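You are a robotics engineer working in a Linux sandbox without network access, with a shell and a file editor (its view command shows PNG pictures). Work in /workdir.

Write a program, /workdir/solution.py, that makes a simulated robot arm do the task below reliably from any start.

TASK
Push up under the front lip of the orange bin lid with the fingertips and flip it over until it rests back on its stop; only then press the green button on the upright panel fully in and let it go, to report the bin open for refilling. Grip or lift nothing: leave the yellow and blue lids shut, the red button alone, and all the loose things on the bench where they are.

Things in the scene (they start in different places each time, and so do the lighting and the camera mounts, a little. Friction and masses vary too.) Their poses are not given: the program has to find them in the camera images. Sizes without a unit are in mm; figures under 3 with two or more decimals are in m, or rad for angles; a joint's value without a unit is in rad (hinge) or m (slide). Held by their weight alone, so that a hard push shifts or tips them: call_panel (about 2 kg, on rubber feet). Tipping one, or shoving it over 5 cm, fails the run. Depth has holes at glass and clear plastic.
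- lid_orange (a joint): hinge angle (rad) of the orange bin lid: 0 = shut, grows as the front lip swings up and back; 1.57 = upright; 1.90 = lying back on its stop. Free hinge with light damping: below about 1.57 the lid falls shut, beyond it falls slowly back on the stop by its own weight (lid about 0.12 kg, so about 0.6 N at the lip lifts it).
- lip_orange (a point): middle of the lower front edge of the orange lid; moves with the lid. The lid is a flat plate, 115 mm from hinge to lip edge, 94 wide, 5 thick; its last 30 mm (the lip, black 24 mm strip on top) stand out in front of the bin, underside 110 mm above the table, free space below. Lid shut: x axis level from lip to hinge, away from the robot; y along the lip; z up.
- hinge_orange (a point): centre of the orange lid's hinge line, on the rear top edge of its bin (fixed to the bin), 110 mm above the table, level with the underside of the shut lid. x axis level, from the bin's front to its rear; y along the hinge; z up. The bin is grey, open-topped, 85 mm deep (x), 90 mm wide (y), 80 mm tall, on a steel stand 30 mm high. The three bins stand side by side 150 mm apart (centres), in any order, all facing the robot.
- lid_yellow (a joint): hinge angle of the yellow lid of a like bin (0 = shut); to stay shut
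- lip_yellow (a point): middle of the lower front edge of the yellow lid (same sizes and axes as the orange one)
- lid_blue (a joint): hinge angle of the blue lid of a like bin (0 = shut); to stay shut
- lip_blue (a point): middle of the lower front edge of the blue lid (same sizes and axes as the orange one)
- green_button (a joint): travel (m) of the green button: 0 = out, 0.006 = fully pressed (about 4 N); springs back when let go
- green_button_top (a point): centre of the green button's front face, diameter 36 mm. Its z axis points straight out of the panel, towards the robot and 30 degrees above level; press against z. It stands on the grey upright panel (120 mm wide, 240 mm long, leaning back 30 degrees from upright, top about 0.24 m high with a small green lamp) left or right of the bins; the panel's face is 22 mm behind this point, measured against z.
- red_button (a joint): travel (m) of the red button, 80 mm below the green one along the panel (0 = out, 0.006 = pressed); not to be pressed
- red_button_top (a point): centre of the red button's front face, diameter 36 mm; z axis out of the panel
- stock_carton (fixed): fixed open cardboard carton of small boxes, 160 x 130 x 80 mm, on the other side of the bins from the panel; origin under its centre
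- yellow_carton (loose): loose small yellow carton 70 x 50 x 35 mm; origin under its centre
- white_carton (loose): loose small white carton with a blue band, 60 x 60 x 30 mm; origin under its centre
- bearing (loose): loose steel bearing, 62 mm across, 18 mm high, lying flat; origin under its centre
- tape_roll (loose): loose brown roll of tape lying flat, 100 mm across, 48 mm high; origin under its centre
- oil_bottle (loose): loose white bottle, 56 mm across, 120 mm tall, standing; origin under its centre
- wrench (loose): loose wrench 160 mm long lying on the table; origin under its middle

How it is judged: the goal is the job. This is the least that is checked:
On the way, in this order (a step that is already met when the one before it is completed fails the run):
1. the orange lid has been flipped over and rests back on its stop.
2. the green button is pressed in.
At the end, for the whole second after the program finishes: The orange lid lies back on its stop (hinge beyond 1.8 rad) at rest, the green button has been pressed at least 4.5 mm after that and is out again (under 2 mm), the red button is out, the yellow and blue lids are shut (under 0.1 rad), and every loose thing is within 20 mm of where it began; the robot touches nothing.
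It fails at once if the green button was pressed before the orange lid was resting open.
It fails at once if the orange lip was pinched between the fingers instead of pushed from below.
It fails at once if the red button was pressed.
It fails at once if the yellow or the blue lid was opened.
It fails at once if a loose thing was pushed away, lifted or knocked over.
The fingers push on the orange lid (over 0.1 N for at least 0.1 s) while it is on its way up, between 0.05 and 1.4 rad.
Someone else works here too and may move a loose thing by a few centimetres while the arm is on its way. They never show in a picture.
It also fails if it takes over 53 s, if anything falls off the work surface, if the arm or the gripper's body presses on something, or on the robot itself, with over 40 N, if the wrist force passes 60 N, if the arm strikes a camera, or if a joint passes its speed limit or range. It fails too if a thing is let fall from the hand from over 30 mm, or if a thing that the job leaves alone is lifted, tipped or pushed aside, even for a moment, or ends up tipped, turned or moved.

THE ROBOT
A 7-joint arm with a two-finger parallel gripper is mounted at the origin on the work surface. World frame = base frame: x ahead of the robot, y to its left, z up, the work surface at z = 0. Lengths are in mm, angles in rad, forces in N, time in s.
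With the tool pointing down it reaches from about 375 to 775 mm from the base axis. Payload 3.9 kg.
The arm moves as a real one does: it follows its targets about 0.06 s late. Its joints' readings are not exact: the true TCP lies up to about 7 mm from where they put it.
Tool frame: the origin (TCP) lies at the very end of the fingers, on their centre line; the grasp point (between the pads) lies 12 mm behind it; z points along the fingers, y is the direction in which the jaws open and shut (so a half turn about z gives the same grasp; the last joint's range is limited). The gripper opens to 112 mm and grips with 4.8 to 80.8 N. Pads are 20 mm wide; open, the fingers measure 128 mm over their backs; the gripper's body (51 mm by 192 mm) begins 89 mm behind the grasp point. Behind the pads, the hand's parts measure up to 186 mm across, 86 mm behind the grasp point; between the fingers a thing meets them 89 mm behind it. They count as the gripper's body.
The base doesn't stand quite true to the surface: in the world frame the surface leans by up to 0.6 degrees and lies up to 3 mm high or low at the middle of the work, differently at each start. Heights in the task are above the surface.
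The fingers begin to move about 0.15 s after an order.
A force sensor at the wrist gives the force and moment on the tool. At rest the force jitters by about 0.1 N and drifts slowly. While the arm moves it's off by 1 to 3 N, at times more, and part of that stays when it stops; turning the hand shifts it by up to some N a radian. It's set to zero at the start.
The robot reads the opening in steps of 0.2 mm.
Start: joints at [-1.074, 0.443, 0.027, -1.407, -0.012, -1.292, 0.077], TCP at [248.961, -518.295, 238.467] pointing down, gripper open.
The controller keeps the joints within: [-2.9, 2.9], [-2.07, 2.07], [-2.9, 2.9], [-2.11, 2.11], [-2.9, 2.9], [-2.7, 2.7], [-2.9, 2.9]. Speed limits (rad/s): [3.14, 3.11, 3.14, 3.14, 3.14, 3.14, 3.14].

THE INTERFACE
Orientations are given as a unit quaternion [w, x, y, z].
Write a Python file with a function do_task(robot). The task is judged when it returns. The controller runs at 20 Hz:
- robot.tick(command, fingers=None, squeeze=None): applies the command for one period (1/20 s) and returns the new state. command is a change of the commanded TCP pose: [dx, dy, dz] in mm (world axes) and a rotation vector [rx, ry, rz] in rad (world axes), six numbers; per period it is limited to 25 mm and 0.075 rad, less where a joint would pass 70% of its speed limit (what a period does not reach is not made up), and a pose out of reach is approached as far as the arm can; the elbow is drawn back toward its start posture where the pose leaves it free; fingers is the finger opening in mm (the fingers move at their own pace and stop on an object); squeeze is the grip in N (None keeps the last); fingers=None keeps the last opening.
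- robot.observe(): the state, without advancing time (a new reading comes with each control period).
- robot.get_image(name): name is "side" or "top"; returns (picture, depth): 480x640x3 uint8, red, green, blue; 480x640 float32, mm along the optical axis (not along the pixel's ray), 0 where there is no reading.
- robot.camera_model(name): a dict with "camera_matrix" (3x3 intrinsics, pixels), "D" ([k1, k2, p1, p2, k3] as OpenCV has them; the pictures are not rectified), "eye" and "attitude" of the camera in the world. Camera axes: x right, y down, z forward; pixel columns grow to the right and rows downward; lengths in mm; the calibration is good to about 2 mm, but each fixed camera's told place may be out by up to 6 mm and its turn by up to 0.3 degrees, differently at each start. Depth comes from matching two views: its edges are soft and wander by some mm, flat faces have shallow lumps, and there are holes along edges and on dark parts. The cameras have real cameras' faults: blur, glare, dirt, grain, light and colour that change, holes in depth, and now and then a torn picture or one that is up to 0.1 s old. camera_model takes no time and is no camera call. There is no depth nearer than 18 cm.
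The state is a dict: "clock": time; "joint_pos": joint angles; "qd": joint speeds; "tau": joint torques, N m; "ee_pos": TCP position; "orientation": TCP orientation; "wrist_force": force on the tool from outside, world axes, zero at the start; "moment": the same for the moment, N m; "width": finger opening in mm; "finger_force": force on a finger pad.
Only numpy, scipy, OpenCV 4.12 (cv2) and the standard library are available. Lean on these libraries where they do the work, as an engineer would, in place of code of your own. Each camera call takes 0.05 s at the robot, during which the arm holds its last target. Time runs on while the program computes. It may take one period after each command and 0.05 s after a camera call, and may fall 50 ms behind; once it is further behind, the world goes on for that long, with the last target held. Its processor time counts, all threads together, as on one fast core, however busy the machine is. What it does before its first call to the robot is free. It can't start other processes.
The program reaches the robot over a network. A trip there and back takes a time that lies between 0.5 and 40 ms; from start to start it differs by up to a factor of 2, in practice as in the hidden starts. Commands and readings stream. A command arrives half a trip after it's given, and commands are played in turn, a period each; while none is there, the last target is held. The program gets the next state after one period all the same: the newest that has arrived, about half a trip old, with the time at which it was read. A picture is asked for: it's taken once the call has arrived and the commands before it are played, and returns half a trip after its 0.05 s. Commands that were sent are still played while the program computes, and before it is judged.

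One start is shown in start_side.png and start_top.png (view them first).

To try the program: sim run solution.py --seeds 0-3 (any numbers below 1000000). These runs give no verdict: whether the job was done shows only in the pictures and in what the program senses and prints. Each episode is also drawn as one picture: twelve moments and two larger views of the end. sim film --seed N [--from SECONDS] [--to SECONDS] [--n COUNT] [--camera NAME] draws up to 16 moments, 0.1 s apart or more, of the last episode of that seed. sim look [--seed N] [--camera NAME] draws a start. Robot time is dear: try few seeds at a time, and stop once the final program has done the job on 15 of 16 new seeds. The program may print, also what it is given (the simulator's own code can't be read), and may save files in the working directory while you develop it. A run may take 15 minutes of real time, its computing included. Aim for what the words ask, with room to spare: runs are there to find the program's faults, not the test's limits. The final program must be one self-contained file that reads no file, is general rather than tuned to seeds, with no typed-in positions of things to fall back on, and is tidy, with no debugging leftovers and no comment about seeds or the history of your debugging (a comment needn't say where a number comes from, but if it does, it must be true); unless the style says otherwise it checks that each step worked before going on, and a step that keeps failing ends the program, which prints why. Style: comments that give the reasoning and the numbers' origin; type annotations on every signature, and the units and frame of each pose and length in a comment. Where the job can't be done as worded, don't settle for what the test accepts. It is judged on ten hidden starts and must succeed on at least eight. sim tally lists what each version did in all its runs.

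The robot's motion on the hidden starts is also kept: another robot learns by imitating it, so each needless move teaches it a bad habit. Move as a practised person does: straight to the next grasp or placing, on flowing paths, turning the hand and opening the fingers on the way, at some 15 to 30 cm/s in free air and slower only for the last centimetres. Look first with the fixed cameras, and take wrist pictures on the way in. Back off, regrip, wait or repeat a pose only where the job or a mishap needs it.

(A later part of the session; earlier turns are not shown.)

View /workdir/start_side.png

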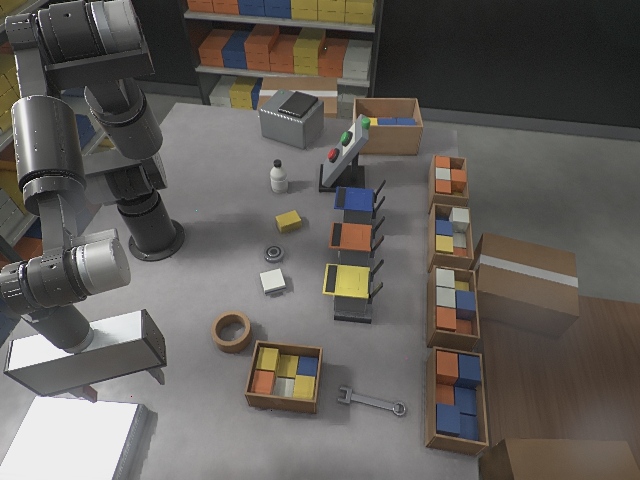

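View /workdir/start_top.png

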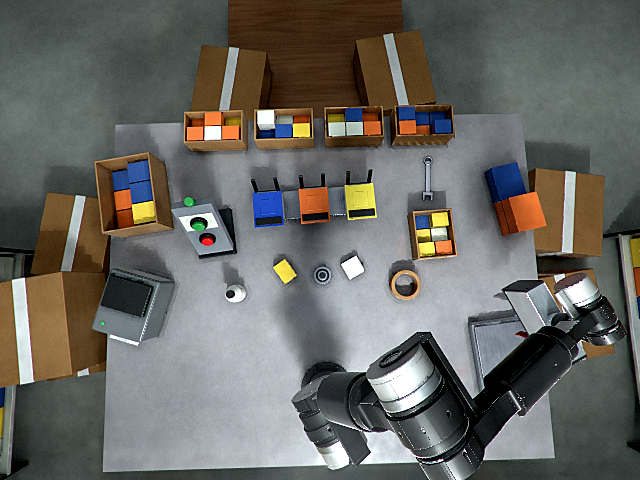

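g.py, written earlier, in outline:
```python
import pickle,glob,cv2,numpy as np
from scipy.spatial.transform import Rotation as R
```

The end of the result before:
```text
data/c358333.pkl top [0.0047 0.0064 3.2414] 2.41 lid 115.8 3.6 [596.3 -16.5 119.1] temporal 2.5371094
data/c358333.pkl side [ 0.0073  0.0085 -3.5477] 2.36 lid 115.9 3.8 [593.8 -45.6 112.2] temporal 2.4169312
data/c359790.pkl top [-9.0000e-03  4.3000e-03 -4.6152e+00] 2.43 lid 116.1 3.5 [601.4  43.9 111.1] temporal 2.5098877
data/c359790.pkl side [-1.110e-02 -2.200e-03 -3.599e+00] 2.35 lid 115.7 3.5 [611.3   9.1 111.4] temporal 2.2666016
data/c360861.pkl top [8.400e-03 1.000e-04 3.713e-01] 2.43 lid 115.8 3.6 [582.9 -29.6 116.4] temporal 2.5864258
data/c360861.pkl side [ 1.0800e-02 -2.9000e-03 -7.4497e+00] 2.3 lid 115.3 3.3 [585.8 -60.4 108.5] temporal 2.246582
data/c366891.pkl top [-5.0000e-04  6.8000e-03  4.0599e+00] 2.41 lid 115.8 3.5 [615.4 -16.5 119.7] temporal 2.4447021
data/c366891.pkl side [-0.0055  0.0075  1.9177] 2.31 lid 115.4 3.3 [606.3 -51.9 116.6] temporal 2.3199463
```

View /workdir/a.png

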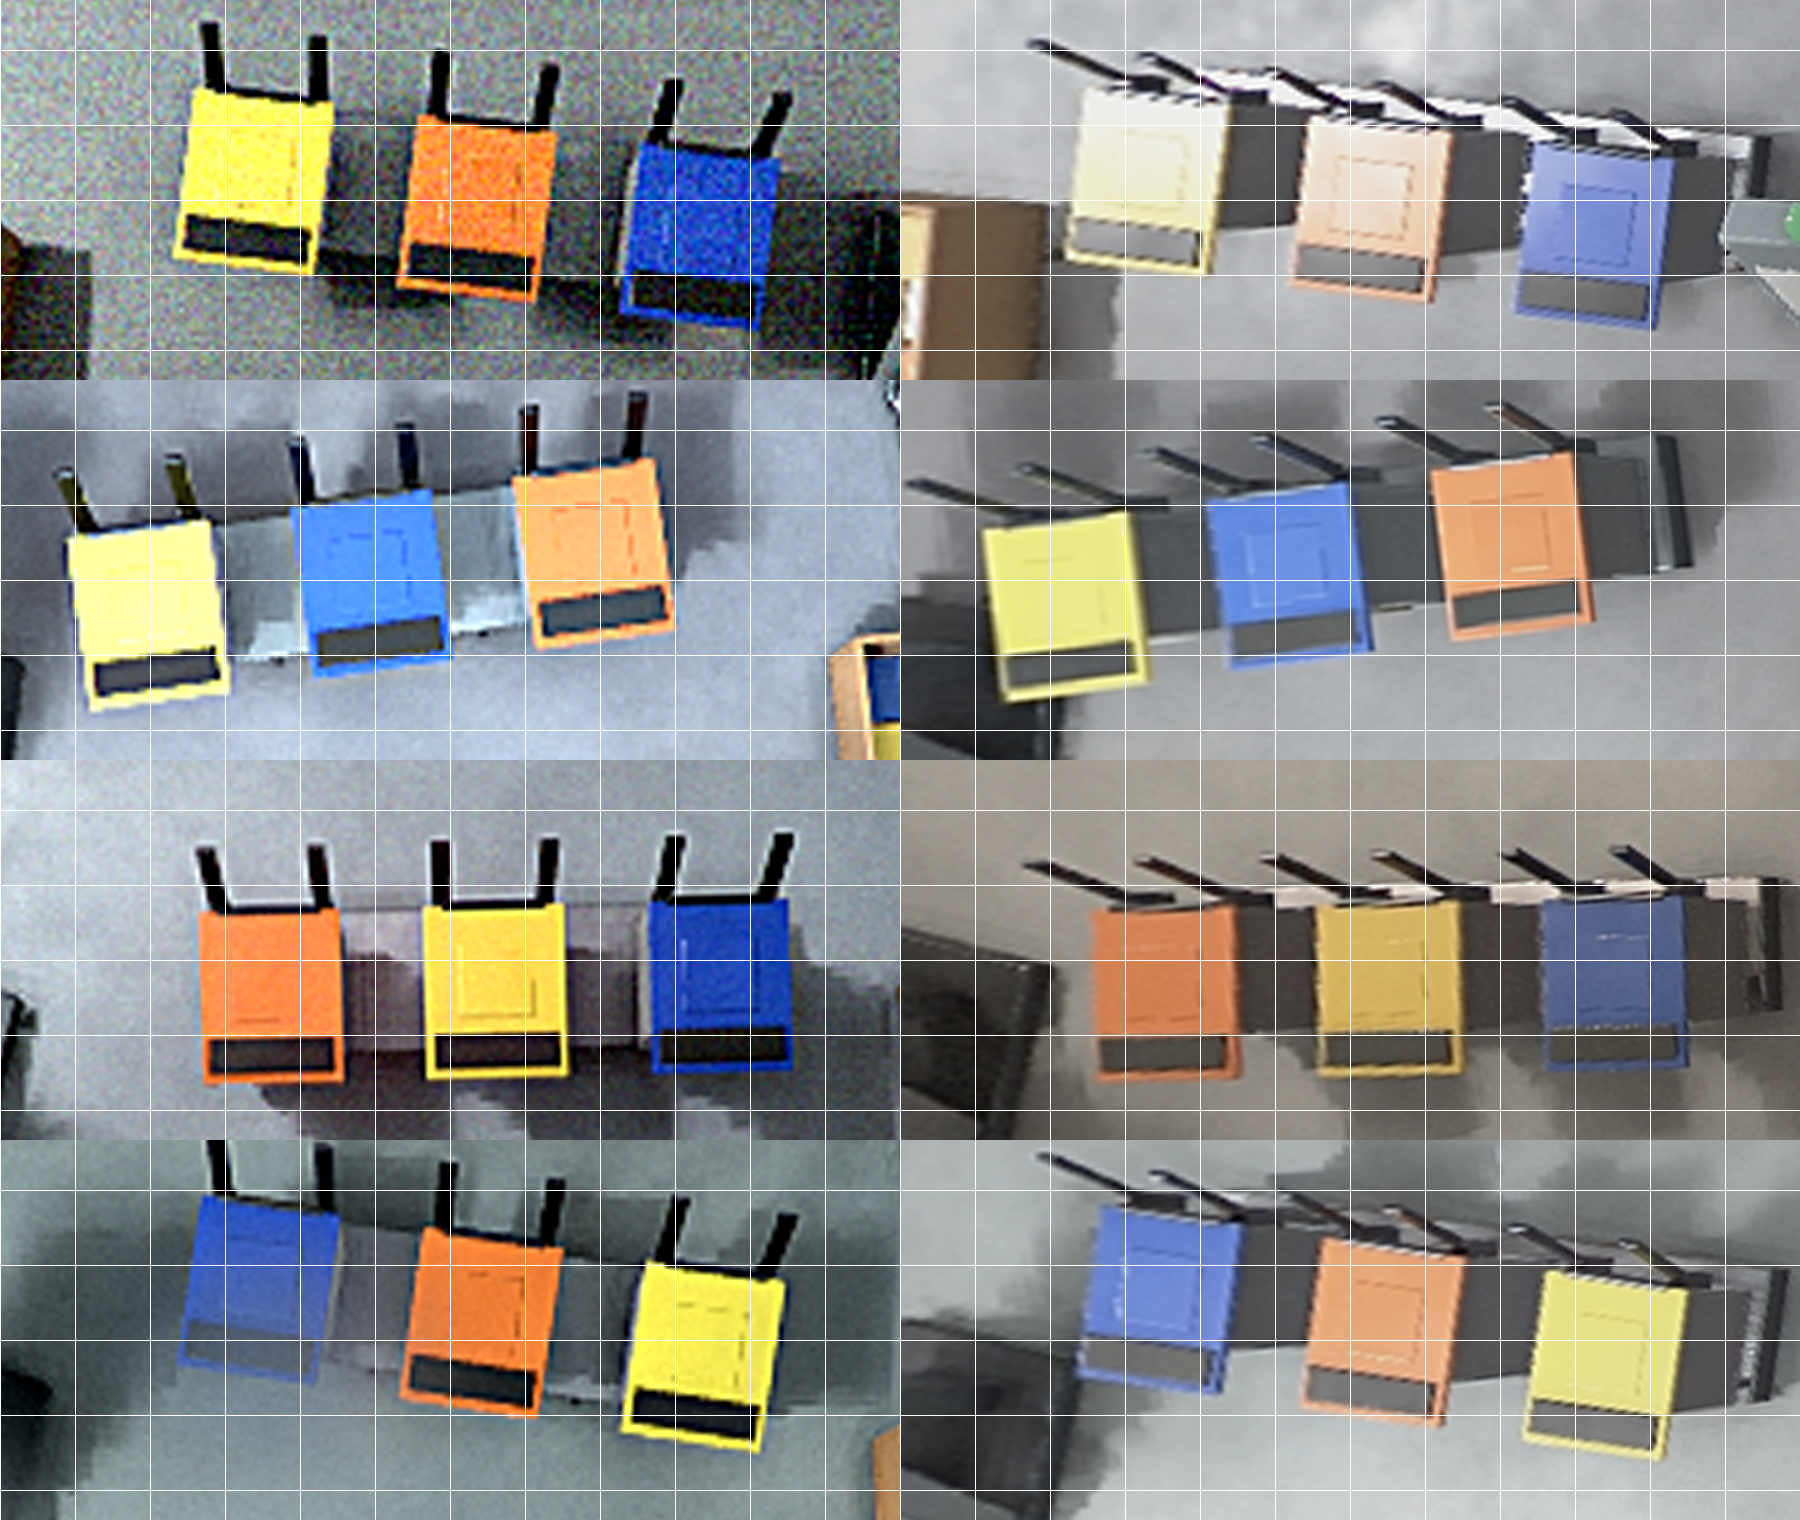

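```bash
cd /workdir; cat > p.py <<'E'
import pickle,glob,cv2,numpy as np
from g import cloud
rows=[]
for f in sorted(glob.glob('data/c*.pkl')):
    d=pickle.load(open(f,'rb'))
    A=np.zeros((450,1100,3),np.uint8);B=np.zeros((450,700,3),np.uint8)
    for n in('side','top'):
      for im,de in d[n]:
        P=cloud(d[n+'_m'],de);ok=(de>0)&(P[...,0]>301)&(P[...,0]<749)&(abs(P[...,1])<548)&(P[...,2]>8)&(P[...,2]<280)
        q=P[ok];c=im[ok][:,::-1];o=np.argsort(q[:,2]);q=q[o];c=c[o]
        for a in(0,1):
          for b in (0,1): A[(749-q[:,0]).astype(int)+a,(549-q[:,1]).astype(int)+b]=c
        t=q[q[:,2]>200];y0=np.median(t[t[:,0]>480,1]);k=abs(q[:,1]-y0)<65
        B[(440-q[k,2]*1.5).astype(int),((q[k,0]-300)*1.5).astype(int)]=c[k]//2+100
    A[49::100]=90;A[:,50::100]=90;B[440::-75]=90;B[:,::75]=90
    rows.append(np.hstack([A,B]))
cv2.imwrite('a.png',np.vstack(rows))
E
python3 p.py
cat > kin.py <<'E'
import pickle, numpy as np
from scipy.spatial.transform import Rotation as R
def T(pitch,yaw):
    a=np.radians(pitch); z=np.array([np.cos(a),0,-np.sin(a)]); y=np.array([0,-1.,0])
    return R.from_euler('z',yaw,degrees=True)*R.from_matrix(np.c_[np.cross(y,z),y,z])
def do_task(robot):
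    s=robot.observe(); log=[s]; ims=[]
    p=s['ee_pos'].copy(); r=R.from_quat(np.roll(s['orientation'],-1))
    for (g,gr,n) in [([480,-200,380],T(60,-10),40),([550,0,260],T(40,0),30),([550,0,200],T(30,0),20),([560,350,360],T(30,0),40)]:
        dp=np.array(g)-p; dr=(gr*r.inv()).as_rotvec(); u=np.linspace(0,1,n+1); u=3*u*u-2*u**3
        for k in np.diff(u):
            s=robot.tick(np.r_[dp*k,dr*k],fingers=0); log.append(s)
        for k in range(6): s=robot.tick(np.zeros(6)); log.append(s)
        p=np.array(g,float); r=gr
        print(s['ee_pos'].round(1),s['joint_pos'].round(2),s['wrist_force'].round(2),s['width'])
        ims.append((s,robot.get_image('top'),robot.get_image('side')))
    pickle.dump((log,ims,robot.camera_model('top'),robot.camera_model('side')),open('data/kin.pkl','wb'))
E
sim run kin.py --seeds 0
```

View /workdir/a.png

```text
seed 0: ran (9.67 s)
  peaks (forces smoothed over 0.04 s; joint_speed as a share of its limit): {'wrist_N': 2.74, 'joint_speed': 0.72}
  printed:
    [ 478.8 -198.1  380.4] [-0.55 -0.1   0.14 -1.8   0.16 -0.94 -0.3 ] [-1.89 -0.   -1.07] 0.408
    [532.2 -49.1 286.9] [ 1.03  0.09 -0.99 -2.11 -0.01 -0.2   0.14] [-1.16 -0.64 -0.98] 0.408
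    [522.9 -52.8 233.6] [ 0.93  0.54 -1.36 -2.11  1.69 -0.61 -1.47] [-1.15 -0.99 -1.23] 0.408
    [528.4 291.  386. ] [ 1.68  0.93 -1.63 -1.59  0.84 -0.8   0.18] [-1.38 -0.45 -1.16] 0.408
seed 0 drawn, picture: /workdir/pics/film_5_0.png
1 run
```

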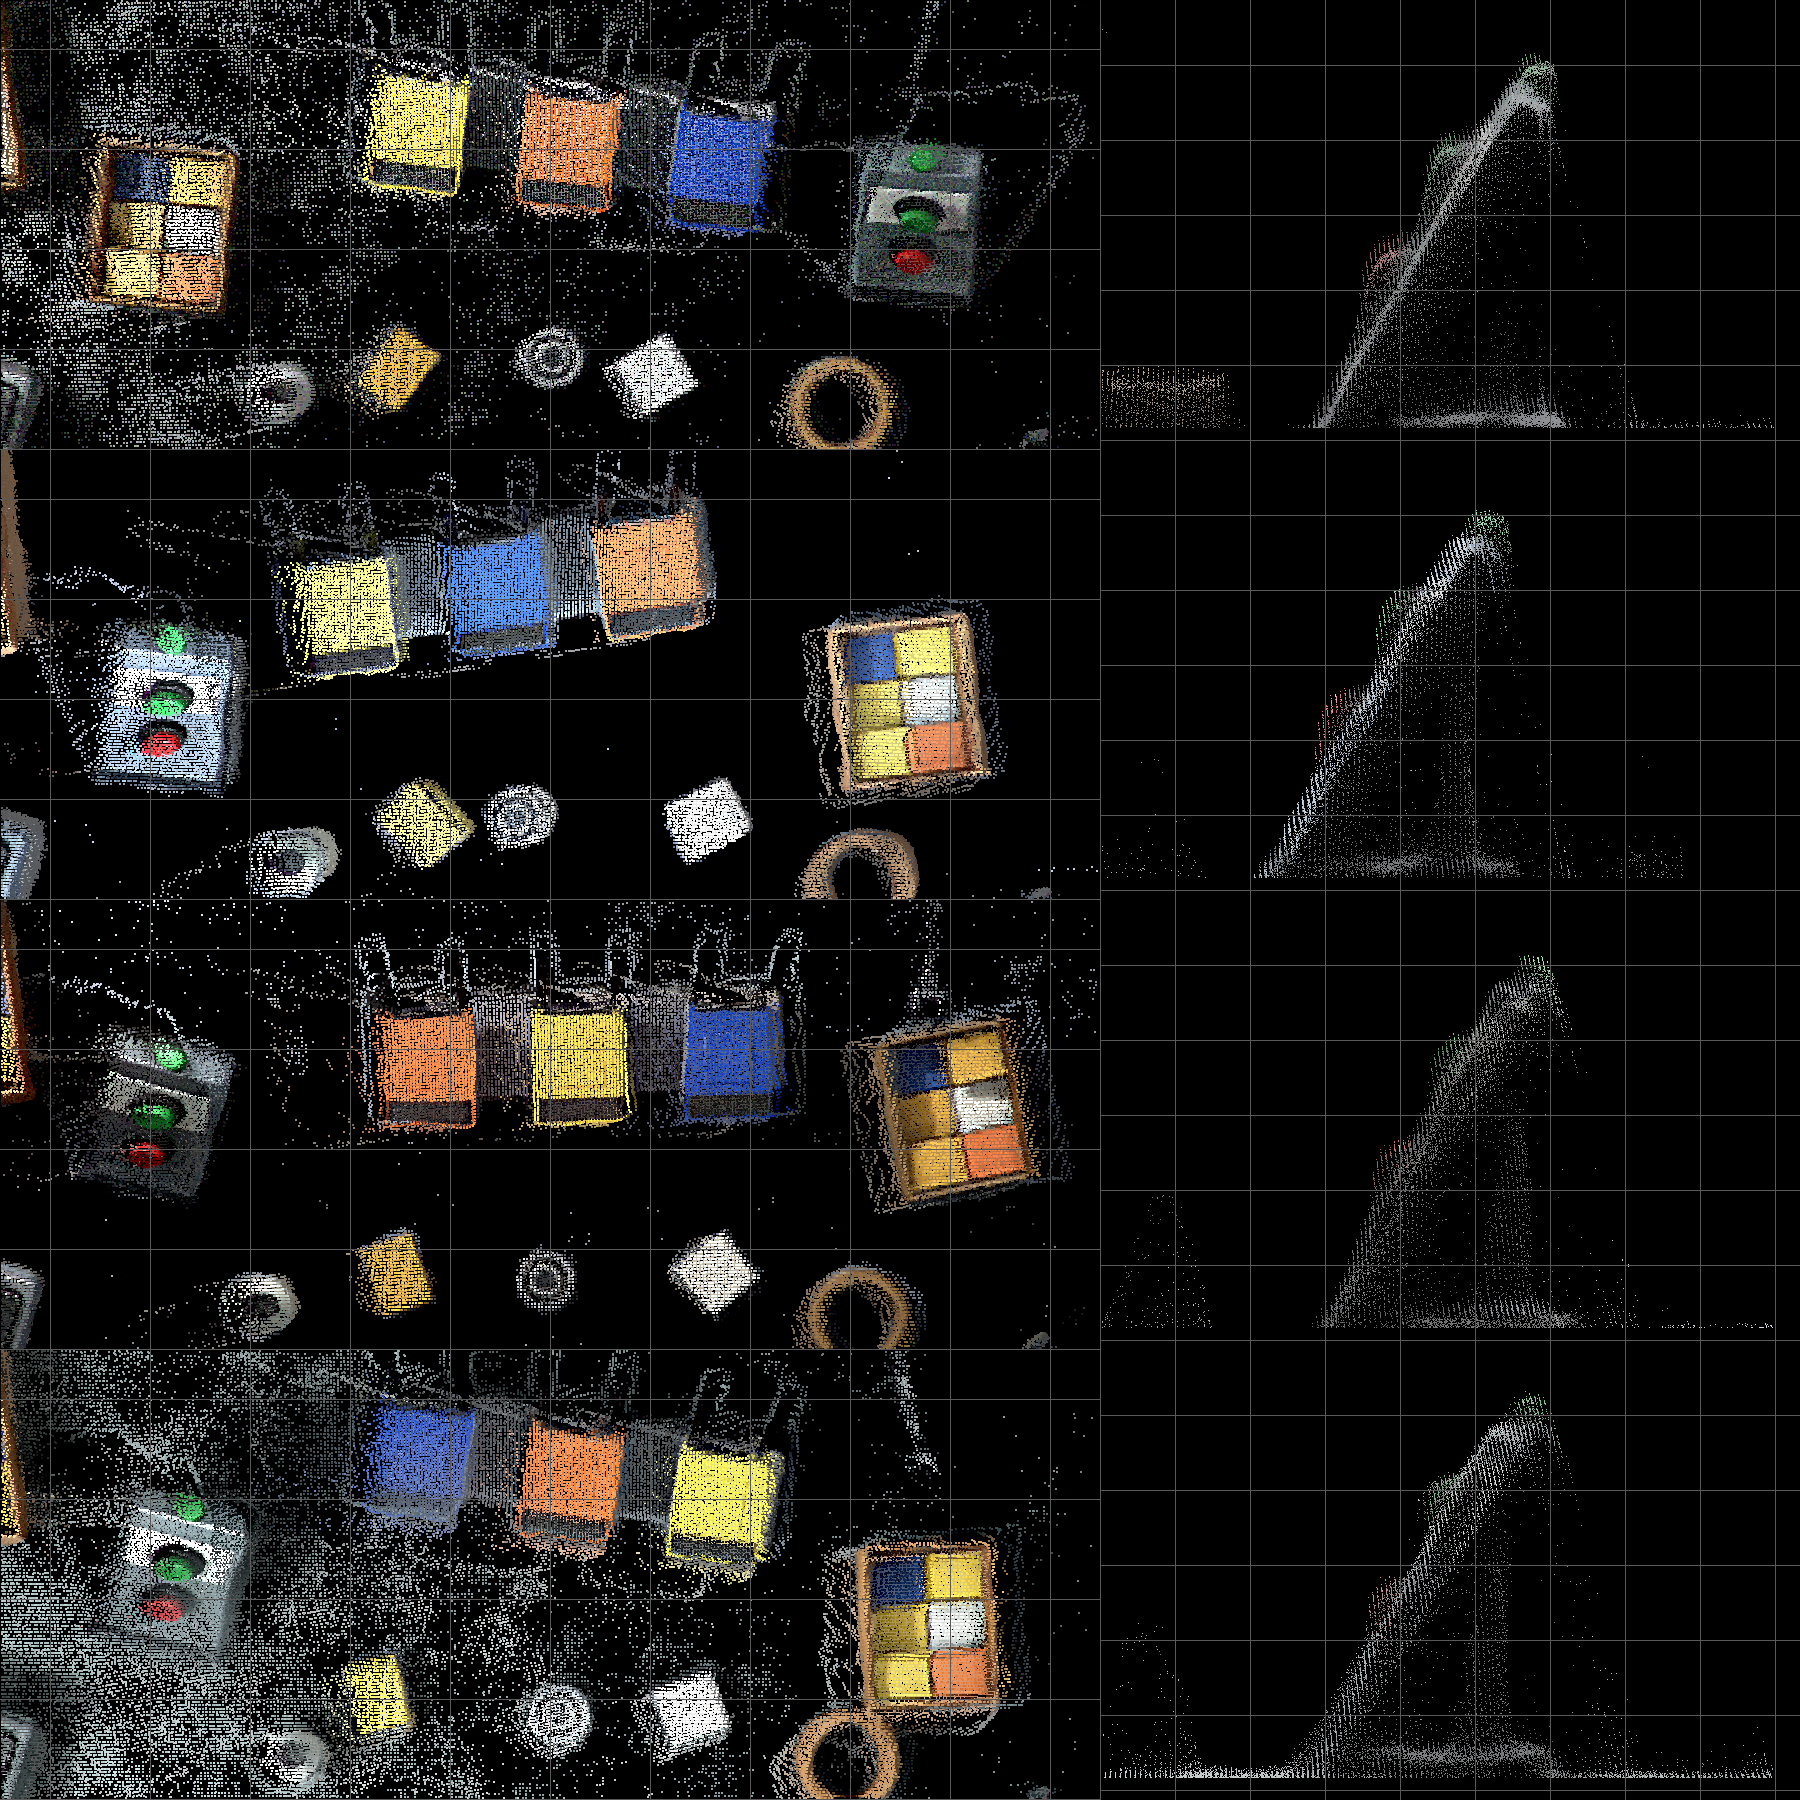

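```bash
cd /workdir; cat > fit.py <<'E'
import pickle,numpy as np,cv2
from scipy.spatial.transform import Rotation as R
from scipy.optimize import least_squares
log,ims,_,_=pickle.load(open('data/kin.pkl','rb'))
Q=np.array([s['joint_pos'] for s in log]);P=np.array([s['ee_pos'] for s in log]);O=R.from_quat([np.roll(s['orientation'],-1) for s in log])
import itertools
def rots(Q,sg):
    r=R.identity(len(Q));out=[]
    for i,a in enumerate('zyzyzyz'):
        r=r*R.from_euler(a,Q[:,i:i+1]*sg[i]);out.append(r)
    return out
best=[]
for sg in itertools.product([1,-1],repeat=7):
    e=rots(Q,sg)[-1].inv()*O; m=e.mean(); best.append(((m.inv()*e).magnitude().max(),sg,m.as_rotvec()))
best.sort(key=lambda x:x[0]);print(best[:3])
rs=rots(Q,best[0][1])
A=np.concatenate([r.as_matrix() for r in rs],2).reshape(-1,21)
x,*_=np.linalg.lstsq(A,P.ravel(),rcond=1e-6);print(x.reshape(7,3).round(1),abs(A@x-P.ravel()).max())
print(np.c_[Q,P][::4].round(2))
rows=[np.hstack([t[0],s[0]])[...,::-1] for _,t,s in ims[1:]]
cv2.imwrite('a.png',np.vstack(rows))
E
python3 fit.py
```

View /workdir/pics/film_5_0.png

View /workdir/a.png

```text
[(np.float64(5.912653852437036e-16), (1, 1, 1, -1, 1, -1, 1), array([4.74360114e-17, 0.00000000e+00, 3.14159265e+00])), (np.float64(0.8330111455029855), (1, 1, 1, 1, -1, 1, -1), array([-1.75924152e+00,  3.29174008e-16,  2.36997678e+00])), (np.float64(0.8995810482511172), (1, 1, 1, 1, -1, -1, -1), array([ 2.93689433, -0.25329153, -0.83770176]))]
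[[ -0.   38.2 276.6]
 [  0.   38.2 232.8]
 [ -0.  -34.4 232.8]
 [  0.  -34.4 193.5]
 [  0.  -23.1 193.5]
 [  0.  -23.1 175.7]
 [ -0.    0.  175.7]] 6.536993168992922e-13
[[-1.0700e+00  4.4000e-01  3.0000e-02 -1.4100e+00 -1.0000e-02 -1.2900e+00
   8.0000e-02  2.4886e+02 -5.1795e+02  2.3783e+02]
 [-1.0700e+00  4.4000e-01  3.0000e-02 -1.4100e+00 -1.0000e-02 -1.2900e+00
   7.0000e-02  2.4865e+02 -5.1665e+02  2.3783e+02]
 [-1.0500e+00  3.9000e-01  3.0000e-02 -1.4600e+00 -0.0000e+00 -1.2600e+00
   5.0000e-02  2.6145e+02 -4.9852e+02  2.4638e+02]
 [-1.0100e+00  3.1000e-01  5.0000e-02 -1.5400e+00  2.0000e-02 -1.2100e+00
   0.0000e+00  2.8502e+02 -4.6707e+02  2.6142e+02]
 [-9.6000e-01  2.2000e-01  7.0000e-02 -1.6200e+00  5.0000e-02 -1.1600e+00
  -5.0000e-02  3.1450e+02 -4.2669e+02  2.7975e+02]
 [-8.9000e-01  1.2000e-01  9.0000e-02 -1.6900e+00  8.0000e-02 -1.1100e+00
  -1.1000e-01  3.4795e+02 -3.8083e+02  3.0055e+02]
 [-8.2000e-01  4.0000e-02  1.2000e-01 -1.7400e+00  1.1000e-01 -1.0700e+00
  -1.6000e-01  3.8258e+02 -3.3330e+02  3.2205e+02]
 [-7.5000e-01 -3.0000e-02  1.4000e-01 -1.7800e+00  1.3000e-01 -1.0200e+00
  -2.1000e-01  4.1564e+02 -2.8788e+02  3.4252e+02]
 [-6.8000e-01 -7.0000e-02  1.6000e-01 -1.7900e+00  1.5000e-01 -9.9000e-01
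  -2.5000e-01  4.4437e+02 -2.4838e+02  3.6023e+02]
 [-6.2000e-01 -9.0000e-02  1.7000e-01 -1.8000e+00  1.6000e-01 -9.5000e-01
  -2.8000e-01  4.6636e+02 -2.1847e+02  3.7344e+02]
 [-5.8000e-01 -1.0000e-01  1.7000e-01 -1.8000e+00  1.6000e-01 -9.4000e-01
  -3.0000e-01  4.7969e+02 -1.9967e+02  3.7959e+02]
 [-5.6000e-01 -1.0000e-01  1.5000e-01 -1.8000e+00  1.6000e-01 -9.4000e-01
  -3.0000e-01  4.7956e+02 -1.9777e+02  3.8004e+02]
 [-5.3000e-01 -1.0000e-01  1.3000e-01 -1.7900e+00  1.6000e-01 -9.3000e-01
  -2.9000e-01  4.7992e+02 -1.9951e+02  3.8137e+02]
 [-5.0000e-01 -1.0000e-01  1.2000e-01 -1.8200e+00  1.6000e-01 -8.9000e-01
  -2.8000e-01  4.8610e+02 -1.9162e+02  3.7385e+02]
 [-4.5000e-01 -1.2000e-01  1.2000e-01 -1.9100e+00  1.6000e-01 -7.8000e-01
  -2.7000e-01  4.9383e+02 -1.6830e+02  3.5673e+02]
 [-3.9000e-01 -1.4000e-01  1.4000e-01 -2.0200e+00  1.7000e-01 -6.2000e-01
  -2.3000e-01  5.0626e+02 -1.3291e+02  3.3573e+02]
 [-1.9000e-01 -1.3000e-01  6.0000e-02 -2.1000e+00  1.1000e-01 -4.6000e-01
  -1.2000e-01  5.1929e+02 -9.2860e+01  3.1841e+02]
 [ 2.6000e-01 -8.0000e-02 -3.1000e-01 -2.1100e+00 -6.0000e-02 -3.7000e-01
   6.0000e-02  5.2326e+02 -8.0690e+01  3.0995e+02]
 [ 7.0000e-01 -2.0000e-02 -6.9000e-01 -2.1100e+00 -1.6000e-01 -2.9000e-01
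   2.1000e-01  5.2710e+02 -6.6200e+01  2.9947e+02]
 [ 1.0200e+00  8.0000e-02 -9.8000e-01 -2.1100e+00 -5.0000e-02 -2.1000e-01
   1.7000e-01  5.3111e+02 -5.2560e+01  2.8920e+02]
 [ 1.0300e+00  9.0000e-02 -9.9000e-01 -2.1100e+00 -1.0000e-02 -2.0000e-01
   1.4000e-01  5.3233e+02 -4.8430e+01  2.8711e+02]
 [ 1.0300e+00  9.0000e-02 -9.9000e-01 -2.1100e+00 -0.0000e+00 -2.0000e-01
   1.3000e-01  5.3218e+02 -4.9200e+01  2.8664e+02]
 [ 1.0400e+00  1.2000e-01 -1.0300e+00 -2.1100e+00  2.4000e-01 -1.7000e-01
  -1.0000e-01  5.3250e+02 -4.8960e+01  2.8190e+02]
 [ 9.9000e-01  1.5000e-01 -1.0200e+00 -2.1100e+00  6.7000e-01 -1.4000e-01
  -5.3000e-01  5.3215e+02 -4.8880e+01  2.7074e+02]
 [ 9.1000e-01  1.7000e-01 -1.0000e+00 -2.1100e+00  1.0800e+00 -1.6000e-01
  -9.7000e-01  5.3156e+02 -4.9130e+01  2.6234e+02]
 [ 9.3000e-01  3.3000e-01 -1.1900e+00 -2.1100e+00  1.5100e+00 -3.8000e-01
  -1.3600e+00  5.2139e+02 -4.7170e+01  2.4138e+02]
 [ 9.3000e-01  5.5000e-01 -1.3600e+00 -2.1100e+00  1.6900e+00 -6.0000e-01
  -1.4700e+00  5.2225e+02 -5.6240e+01  2.3117e+02]
 [ 9.3000e-01  5.4000e-01 -1.3600e+00 -2.1100e+00  1.6900e+00 -6.1000e-01
  -1.4700e+00  5.2285e+02 -5.2750e+01  2.3364e+02]
 [ 9.5000e-01  5.4000e-01 -1.3600e+00 -2.1100e+00  1.6900e+00 -6.1000e-01
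  -1.4500e+00  5.2331e+02 -4.6140e+01  2.3485e+02]
 [ 1.0500e+00  5.6000e-01 -1.4100e+00 -2.1100e+00  1.6500e+00 -5.9000e-01
  -1.3500e+00  5.1884e+02 -2.7430e+01  2.4019e+02]
 [ 1.2100e+00  6.1000e-01 -1.4900e+00 -2.0900e+00  1.5800e+00 -5.7000e-01
  -1.1600e+00  5.1458e+02  3.3100e+00  2.5048e+02]
 [ 1.3500e+00  7.3000e-01 -1.5900e+00 -2.0500e+00  1.5000e+00 -6.2000e-01
  -9.3000e-01  5.1667e+02  4.6000e+01  2.7063e+02]
 [ 1.4500e+00  8.6000e-01 -1.6700e+00 -1.9800e+00  1.4300e+00 -7.0000e-01
  -7.1000e-01  5.1914e+02  9.5180e+01  2.9371e+02]
 [ 1.5200e+00  9.6000e-01 -1.7400e+00 -1.9000e+00  1.3500e+00 -7.8000e-01
  -5.0000e-01  5.2192e+02  1.4602e+02  3.1794e+02]
 [ 1.5700e+00  1.0100e+00 -1.7600e+00 -1.8000e+00  1.2500e+00 -8.2000e-01
  -3.1000e-01  5.2446e+02  1.9505e+02  3.4095e+02]
 [ 1.6000e+00  1.0200e+00 -1.7600e+00 -1.7100e+00  1.1500e+00 -8.5000e-01
  -1.4000e-01  5.2686e+02  2.3607e+02  3.6459e+02]
 [ 1.6300e+00  1.0100e+00 -1.7300e+00 -1.6300e+00  1.0500e+00 -8.6000e-01
  -0.0000e+00  5.2846e+02  2.6903e+02  3.7809e+02]
 [ 1.6500e+00  9.9000e-01 -1.6900e+00 -1.5900e+00  9.6000e-01 -8.5000e-01
   9.0000e-02  5.2759e+02  2.8687e+02  3.8347e+02]
 [ 1.6700e+00  9.5000e-01 -1.6500e+00 -1.5900e+00  8.8000e-01 -8.2000e-01
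   1.5000e-01  5.2805e+02  2.8985e+02  3.8508e+02]]
```

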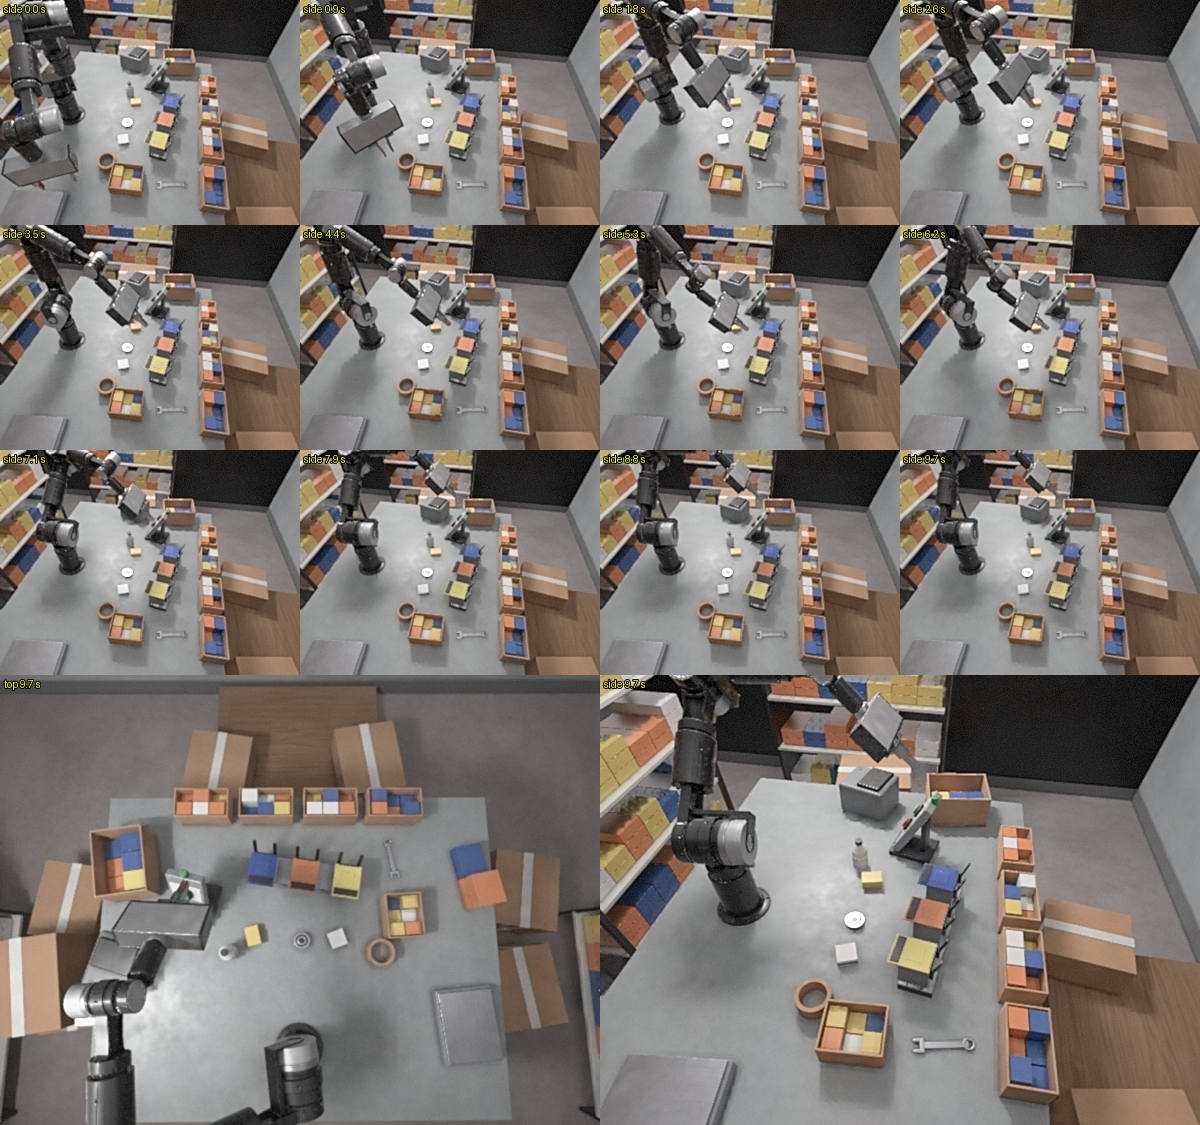

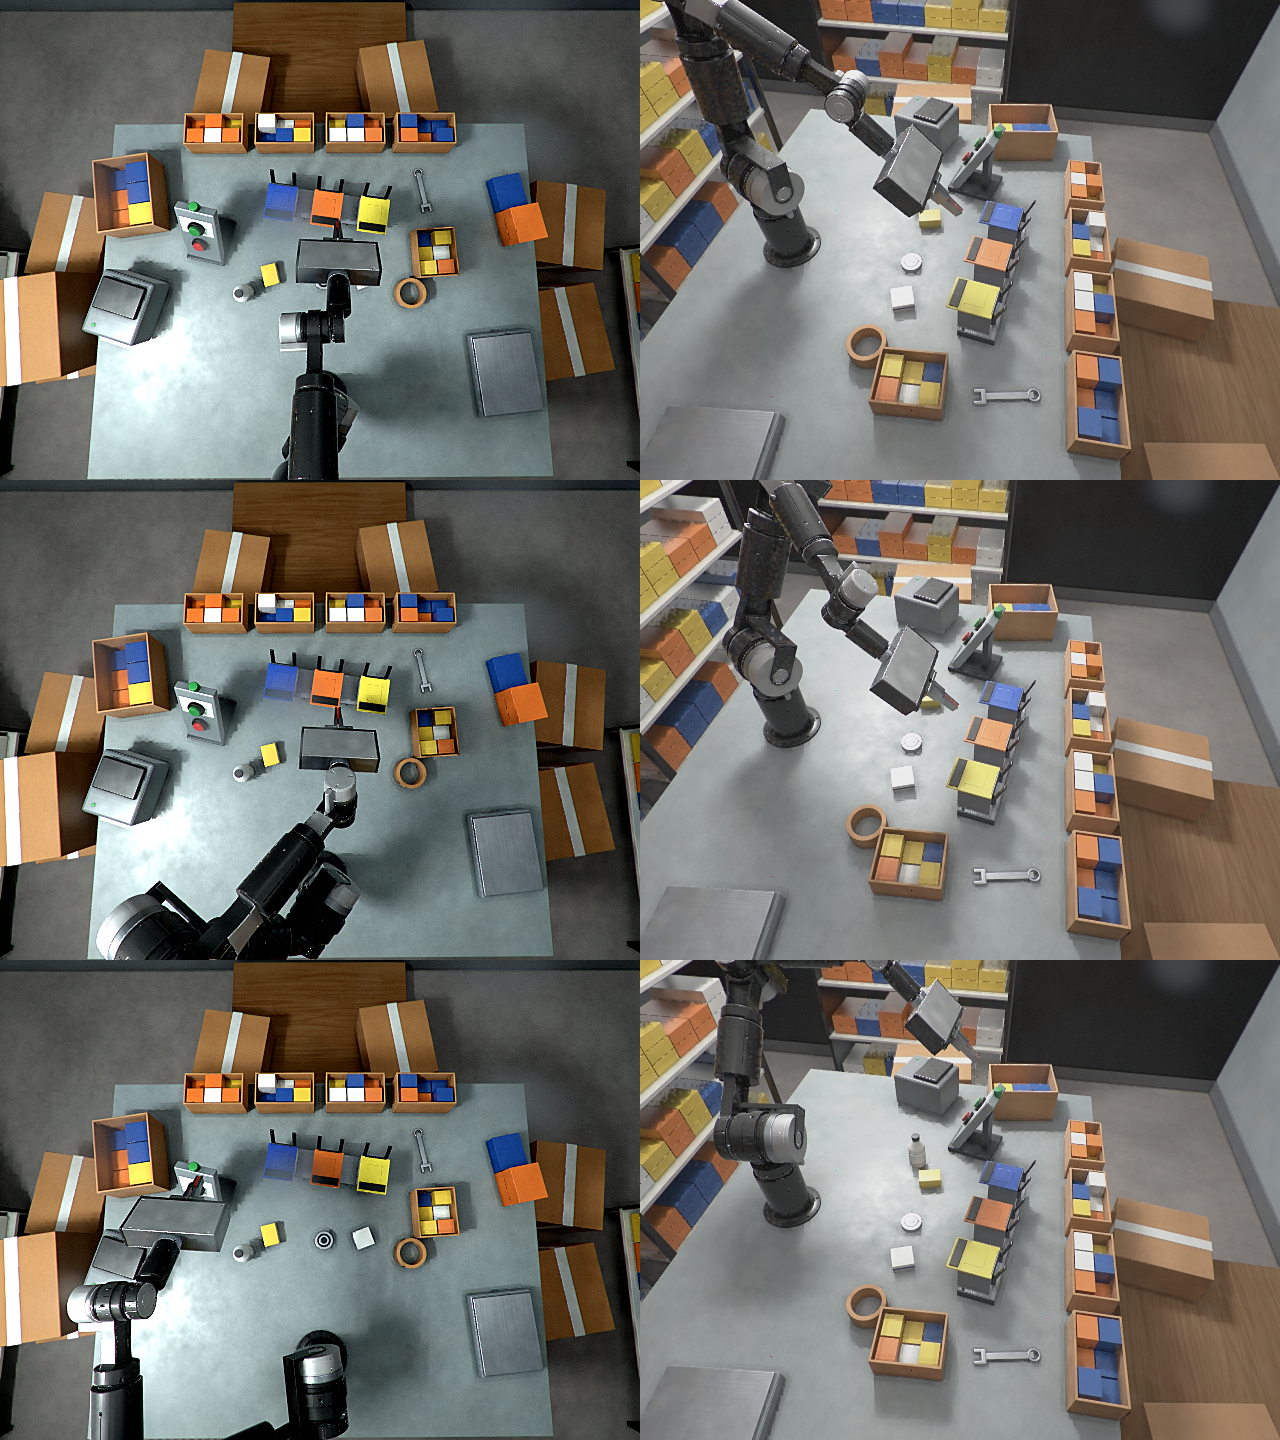

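```bash
cd /workdir; cat > h.py <<'E'
import pickle,numpy as np,cv2
from g import cloud,R
log,ims,mt,ms=pickle.load(open('data/kin.pkl','rb'))
A=np.zeros((700,1800,3),np.uint8);B=A.copy()
for s,t,sd in ims:
  for (im,de),m,I in((t,mt,A),(sd,ms,B)):
    P=cloud(m,de);g=cv2.morphologyEx(de,cv2.MORPH_GRADIENT,np.ones((3,3)));ok=(de>0)&(g<40)&(P[...,2]>150)
    q=(P[ok]-s['ee_pos'])@R.from_quat(np.roll(s['orientation'],-1)).as_matrix();c=im[ok][:,::-1]//2+120
    k=(abs(q[:,:2]).max(1)<140)&(q[:,2]<20)&(q[:,2]>-320);q=q[k];c=c[k]
    for a in (0,1):
      for b in(0,1):
        I[(650+2*q[:,2]).astype(int)+a,(300+2*q[:,0]).astype(int)+b]=c
        I[(650+2*q[:,2]).astype(int)+a,(900+2*q[:,1]).astype(int)+b]=c
        I[(350+2*q[:,0]).astype(int)+a,(1500+2*q[:,1]).astype(int)+b]=c
for I in(A,B): I[50::100]=90;I[:,::100]=90
cv2.imwrite('a.png',np.vstack([A,B]))
cv2.imwrite('b.png',np.hstack([cv2.resize(x[...,::-1],None,fx=5,fy=5,interpolation=cv2.INTER_CUBIC) for x in (ims[1][2][0][110:240,210:350],ims[2][1][0][200:330,270:410])]))
F=np.array([np.r_[s['clock'],s['wrist_force']] for s in log]);print(F[::3].round(2))
E
python3 h.py
```

View /workdir/a.png

View /workdir/b.png

```text
[[ 0.    0.    0.    0.  ]
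 [ 0.13  0.11 -0.41  0.21]
 [ 0.28 -0.26 -2.03 -0.66]
 [ 0.43 -0.51 -0.9   0.63]
 [ 0.58 -2.85  0.02 -1.3 ]
 [ 0.73 -2.   -1.04 -0.39]
 [ 0.88 -1.95 -0.98 -1.16]
 [ 1.03 -0.59  1.03  0.83]
 [ 1.18 -0.56 -0.58 -0.39]
 [ 1.33 -2.9   0.35 -1.09]
 [ 1.48 -0.84  0.48  0.06]
 [ 1.63 -1.08 -0.12  0.6 ]
 [ 1.78 -3.15  0.5  -1.13]
 [ 1.93 -0.52 -0.15 -0.43]
 [ 2.08 -1.55 -0.28 -1.1 ]
 [ 2.23 -1.95 -0.23 -1.17]
 [ 2.55 -1.72 -0.61 -1.38]
 [ 2.7  -1.63 -0.47 -0.86]
 [ 2.85 -1.17 -1.84 -0.21]
 [ 3.   -2.52 -2.97 -0.29]
 [ 3.15 -1.11 -0.53 -1.41]
 [ 3.3  -0.95  0.7  -2.55]
 [ 3.45 -2.12 -1.09 -0.28]
 [ 3.6  -2.1  -0.38 -2.27]
 [ 3.75 -1.57 -0.52 -1.72]
 [ 3.9  -1.52 -1.68 -2.38]
 [ 4.05 -1.01  0.4  -1.59]
 [ 4.2  -1.01 -0.71 -0.55]
 [ 4.52 -1.5  -0.86 -1.6 ]
 [ 4.67 -1.53 -1.47 -1.37]
 [ 4.82 -1.52 -1.   -1.75]
 [ 4.97 -1.35 -0.44 -1.26]
 [ 5.12 -2.11 -0.46 -1.74]
 [ 5.27 -0.35 -1.28 -0.84]
 [ 5.42 -1.87 -1.2  -1.71]
 [ 5.57 -1.73 -0.97 -0.77]
 [ 5.72 -1.15 -0.99 -1.23]
 [ 6.03 -1.11 -1.09 -1.5 ]
 [ 6.18 -1.55 -1.26 -0.39]
 [ 6.33 -2.14 -1.78 -0.36]
 [ 6.48 -2.49 -2.1  -1.31]
 [ 6.63 -1.64 -0.87 -1.46]
 [ 6.78 -1.97 -1.57 -1.64]
 [ 6.93 -1.48 -0.4  -0.05]
 [ 7.08 -1.11 -0.4  -0.55]
 [ 7.23 -1.39  1.19 -1.6 ]
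 [ 7.38 -1.47  0.06 -0.87]
 [ 7.53 -1.07  0.3  -1.  ]
 [ 7.68 -2.53 -0.13 -0.97]
 [ 7.83 -1.55  0.26 -1.13]
 [ 7.98 -1.65 -1.1  -1.69]
 [ 8.13 -1.35 -0.7  -1.43]]
```

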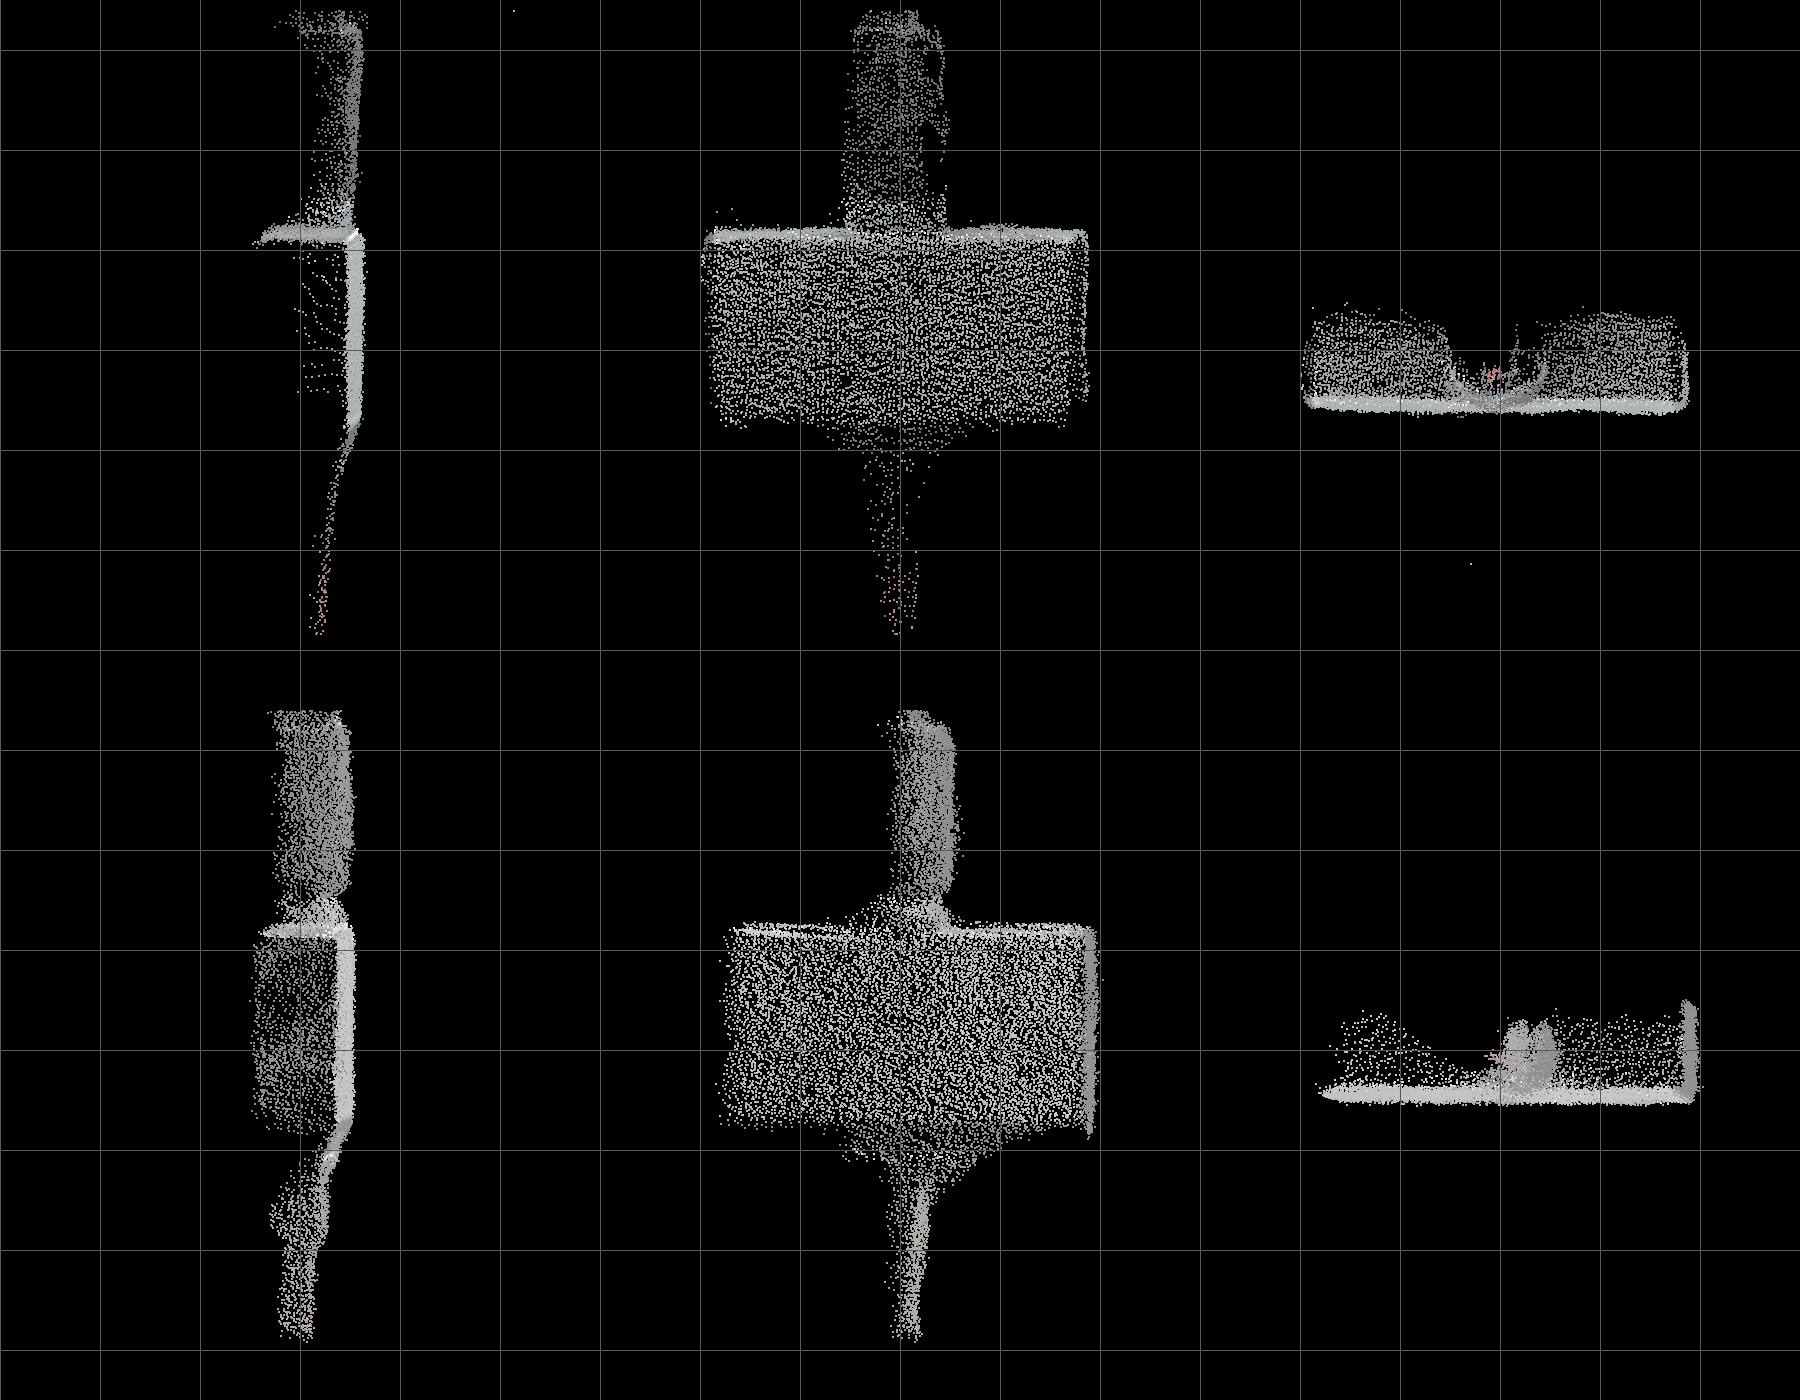

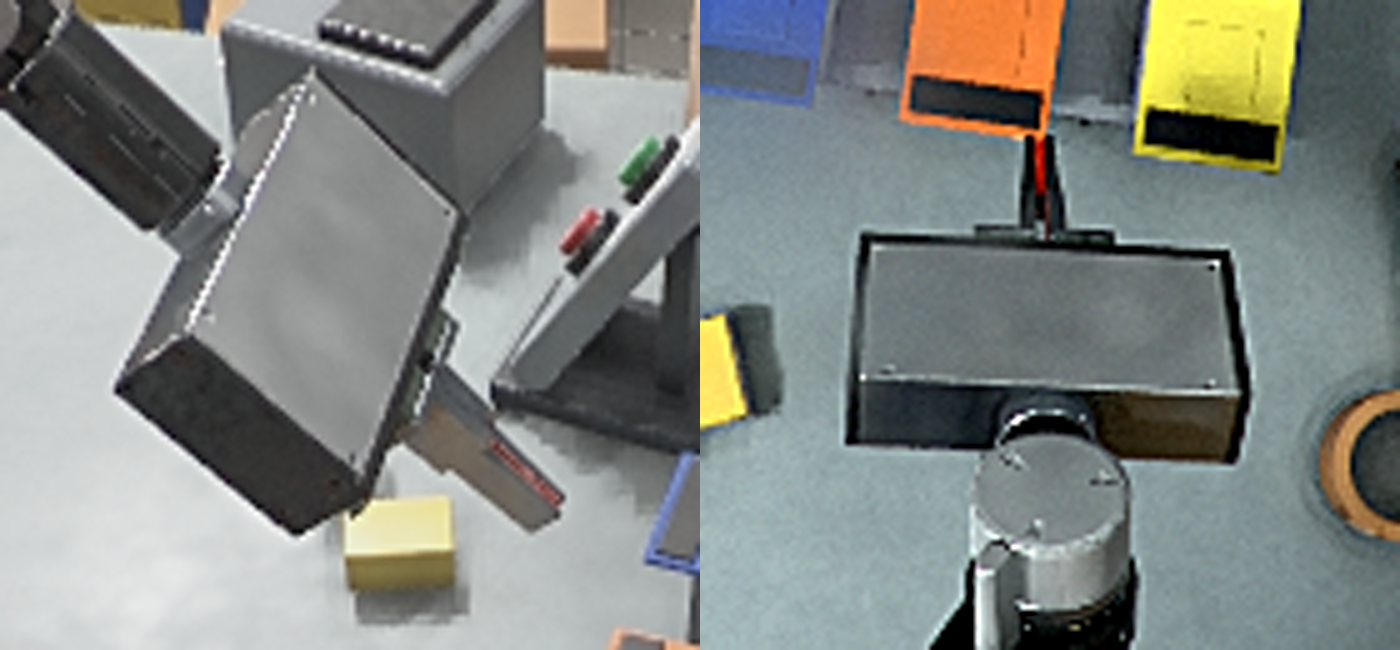

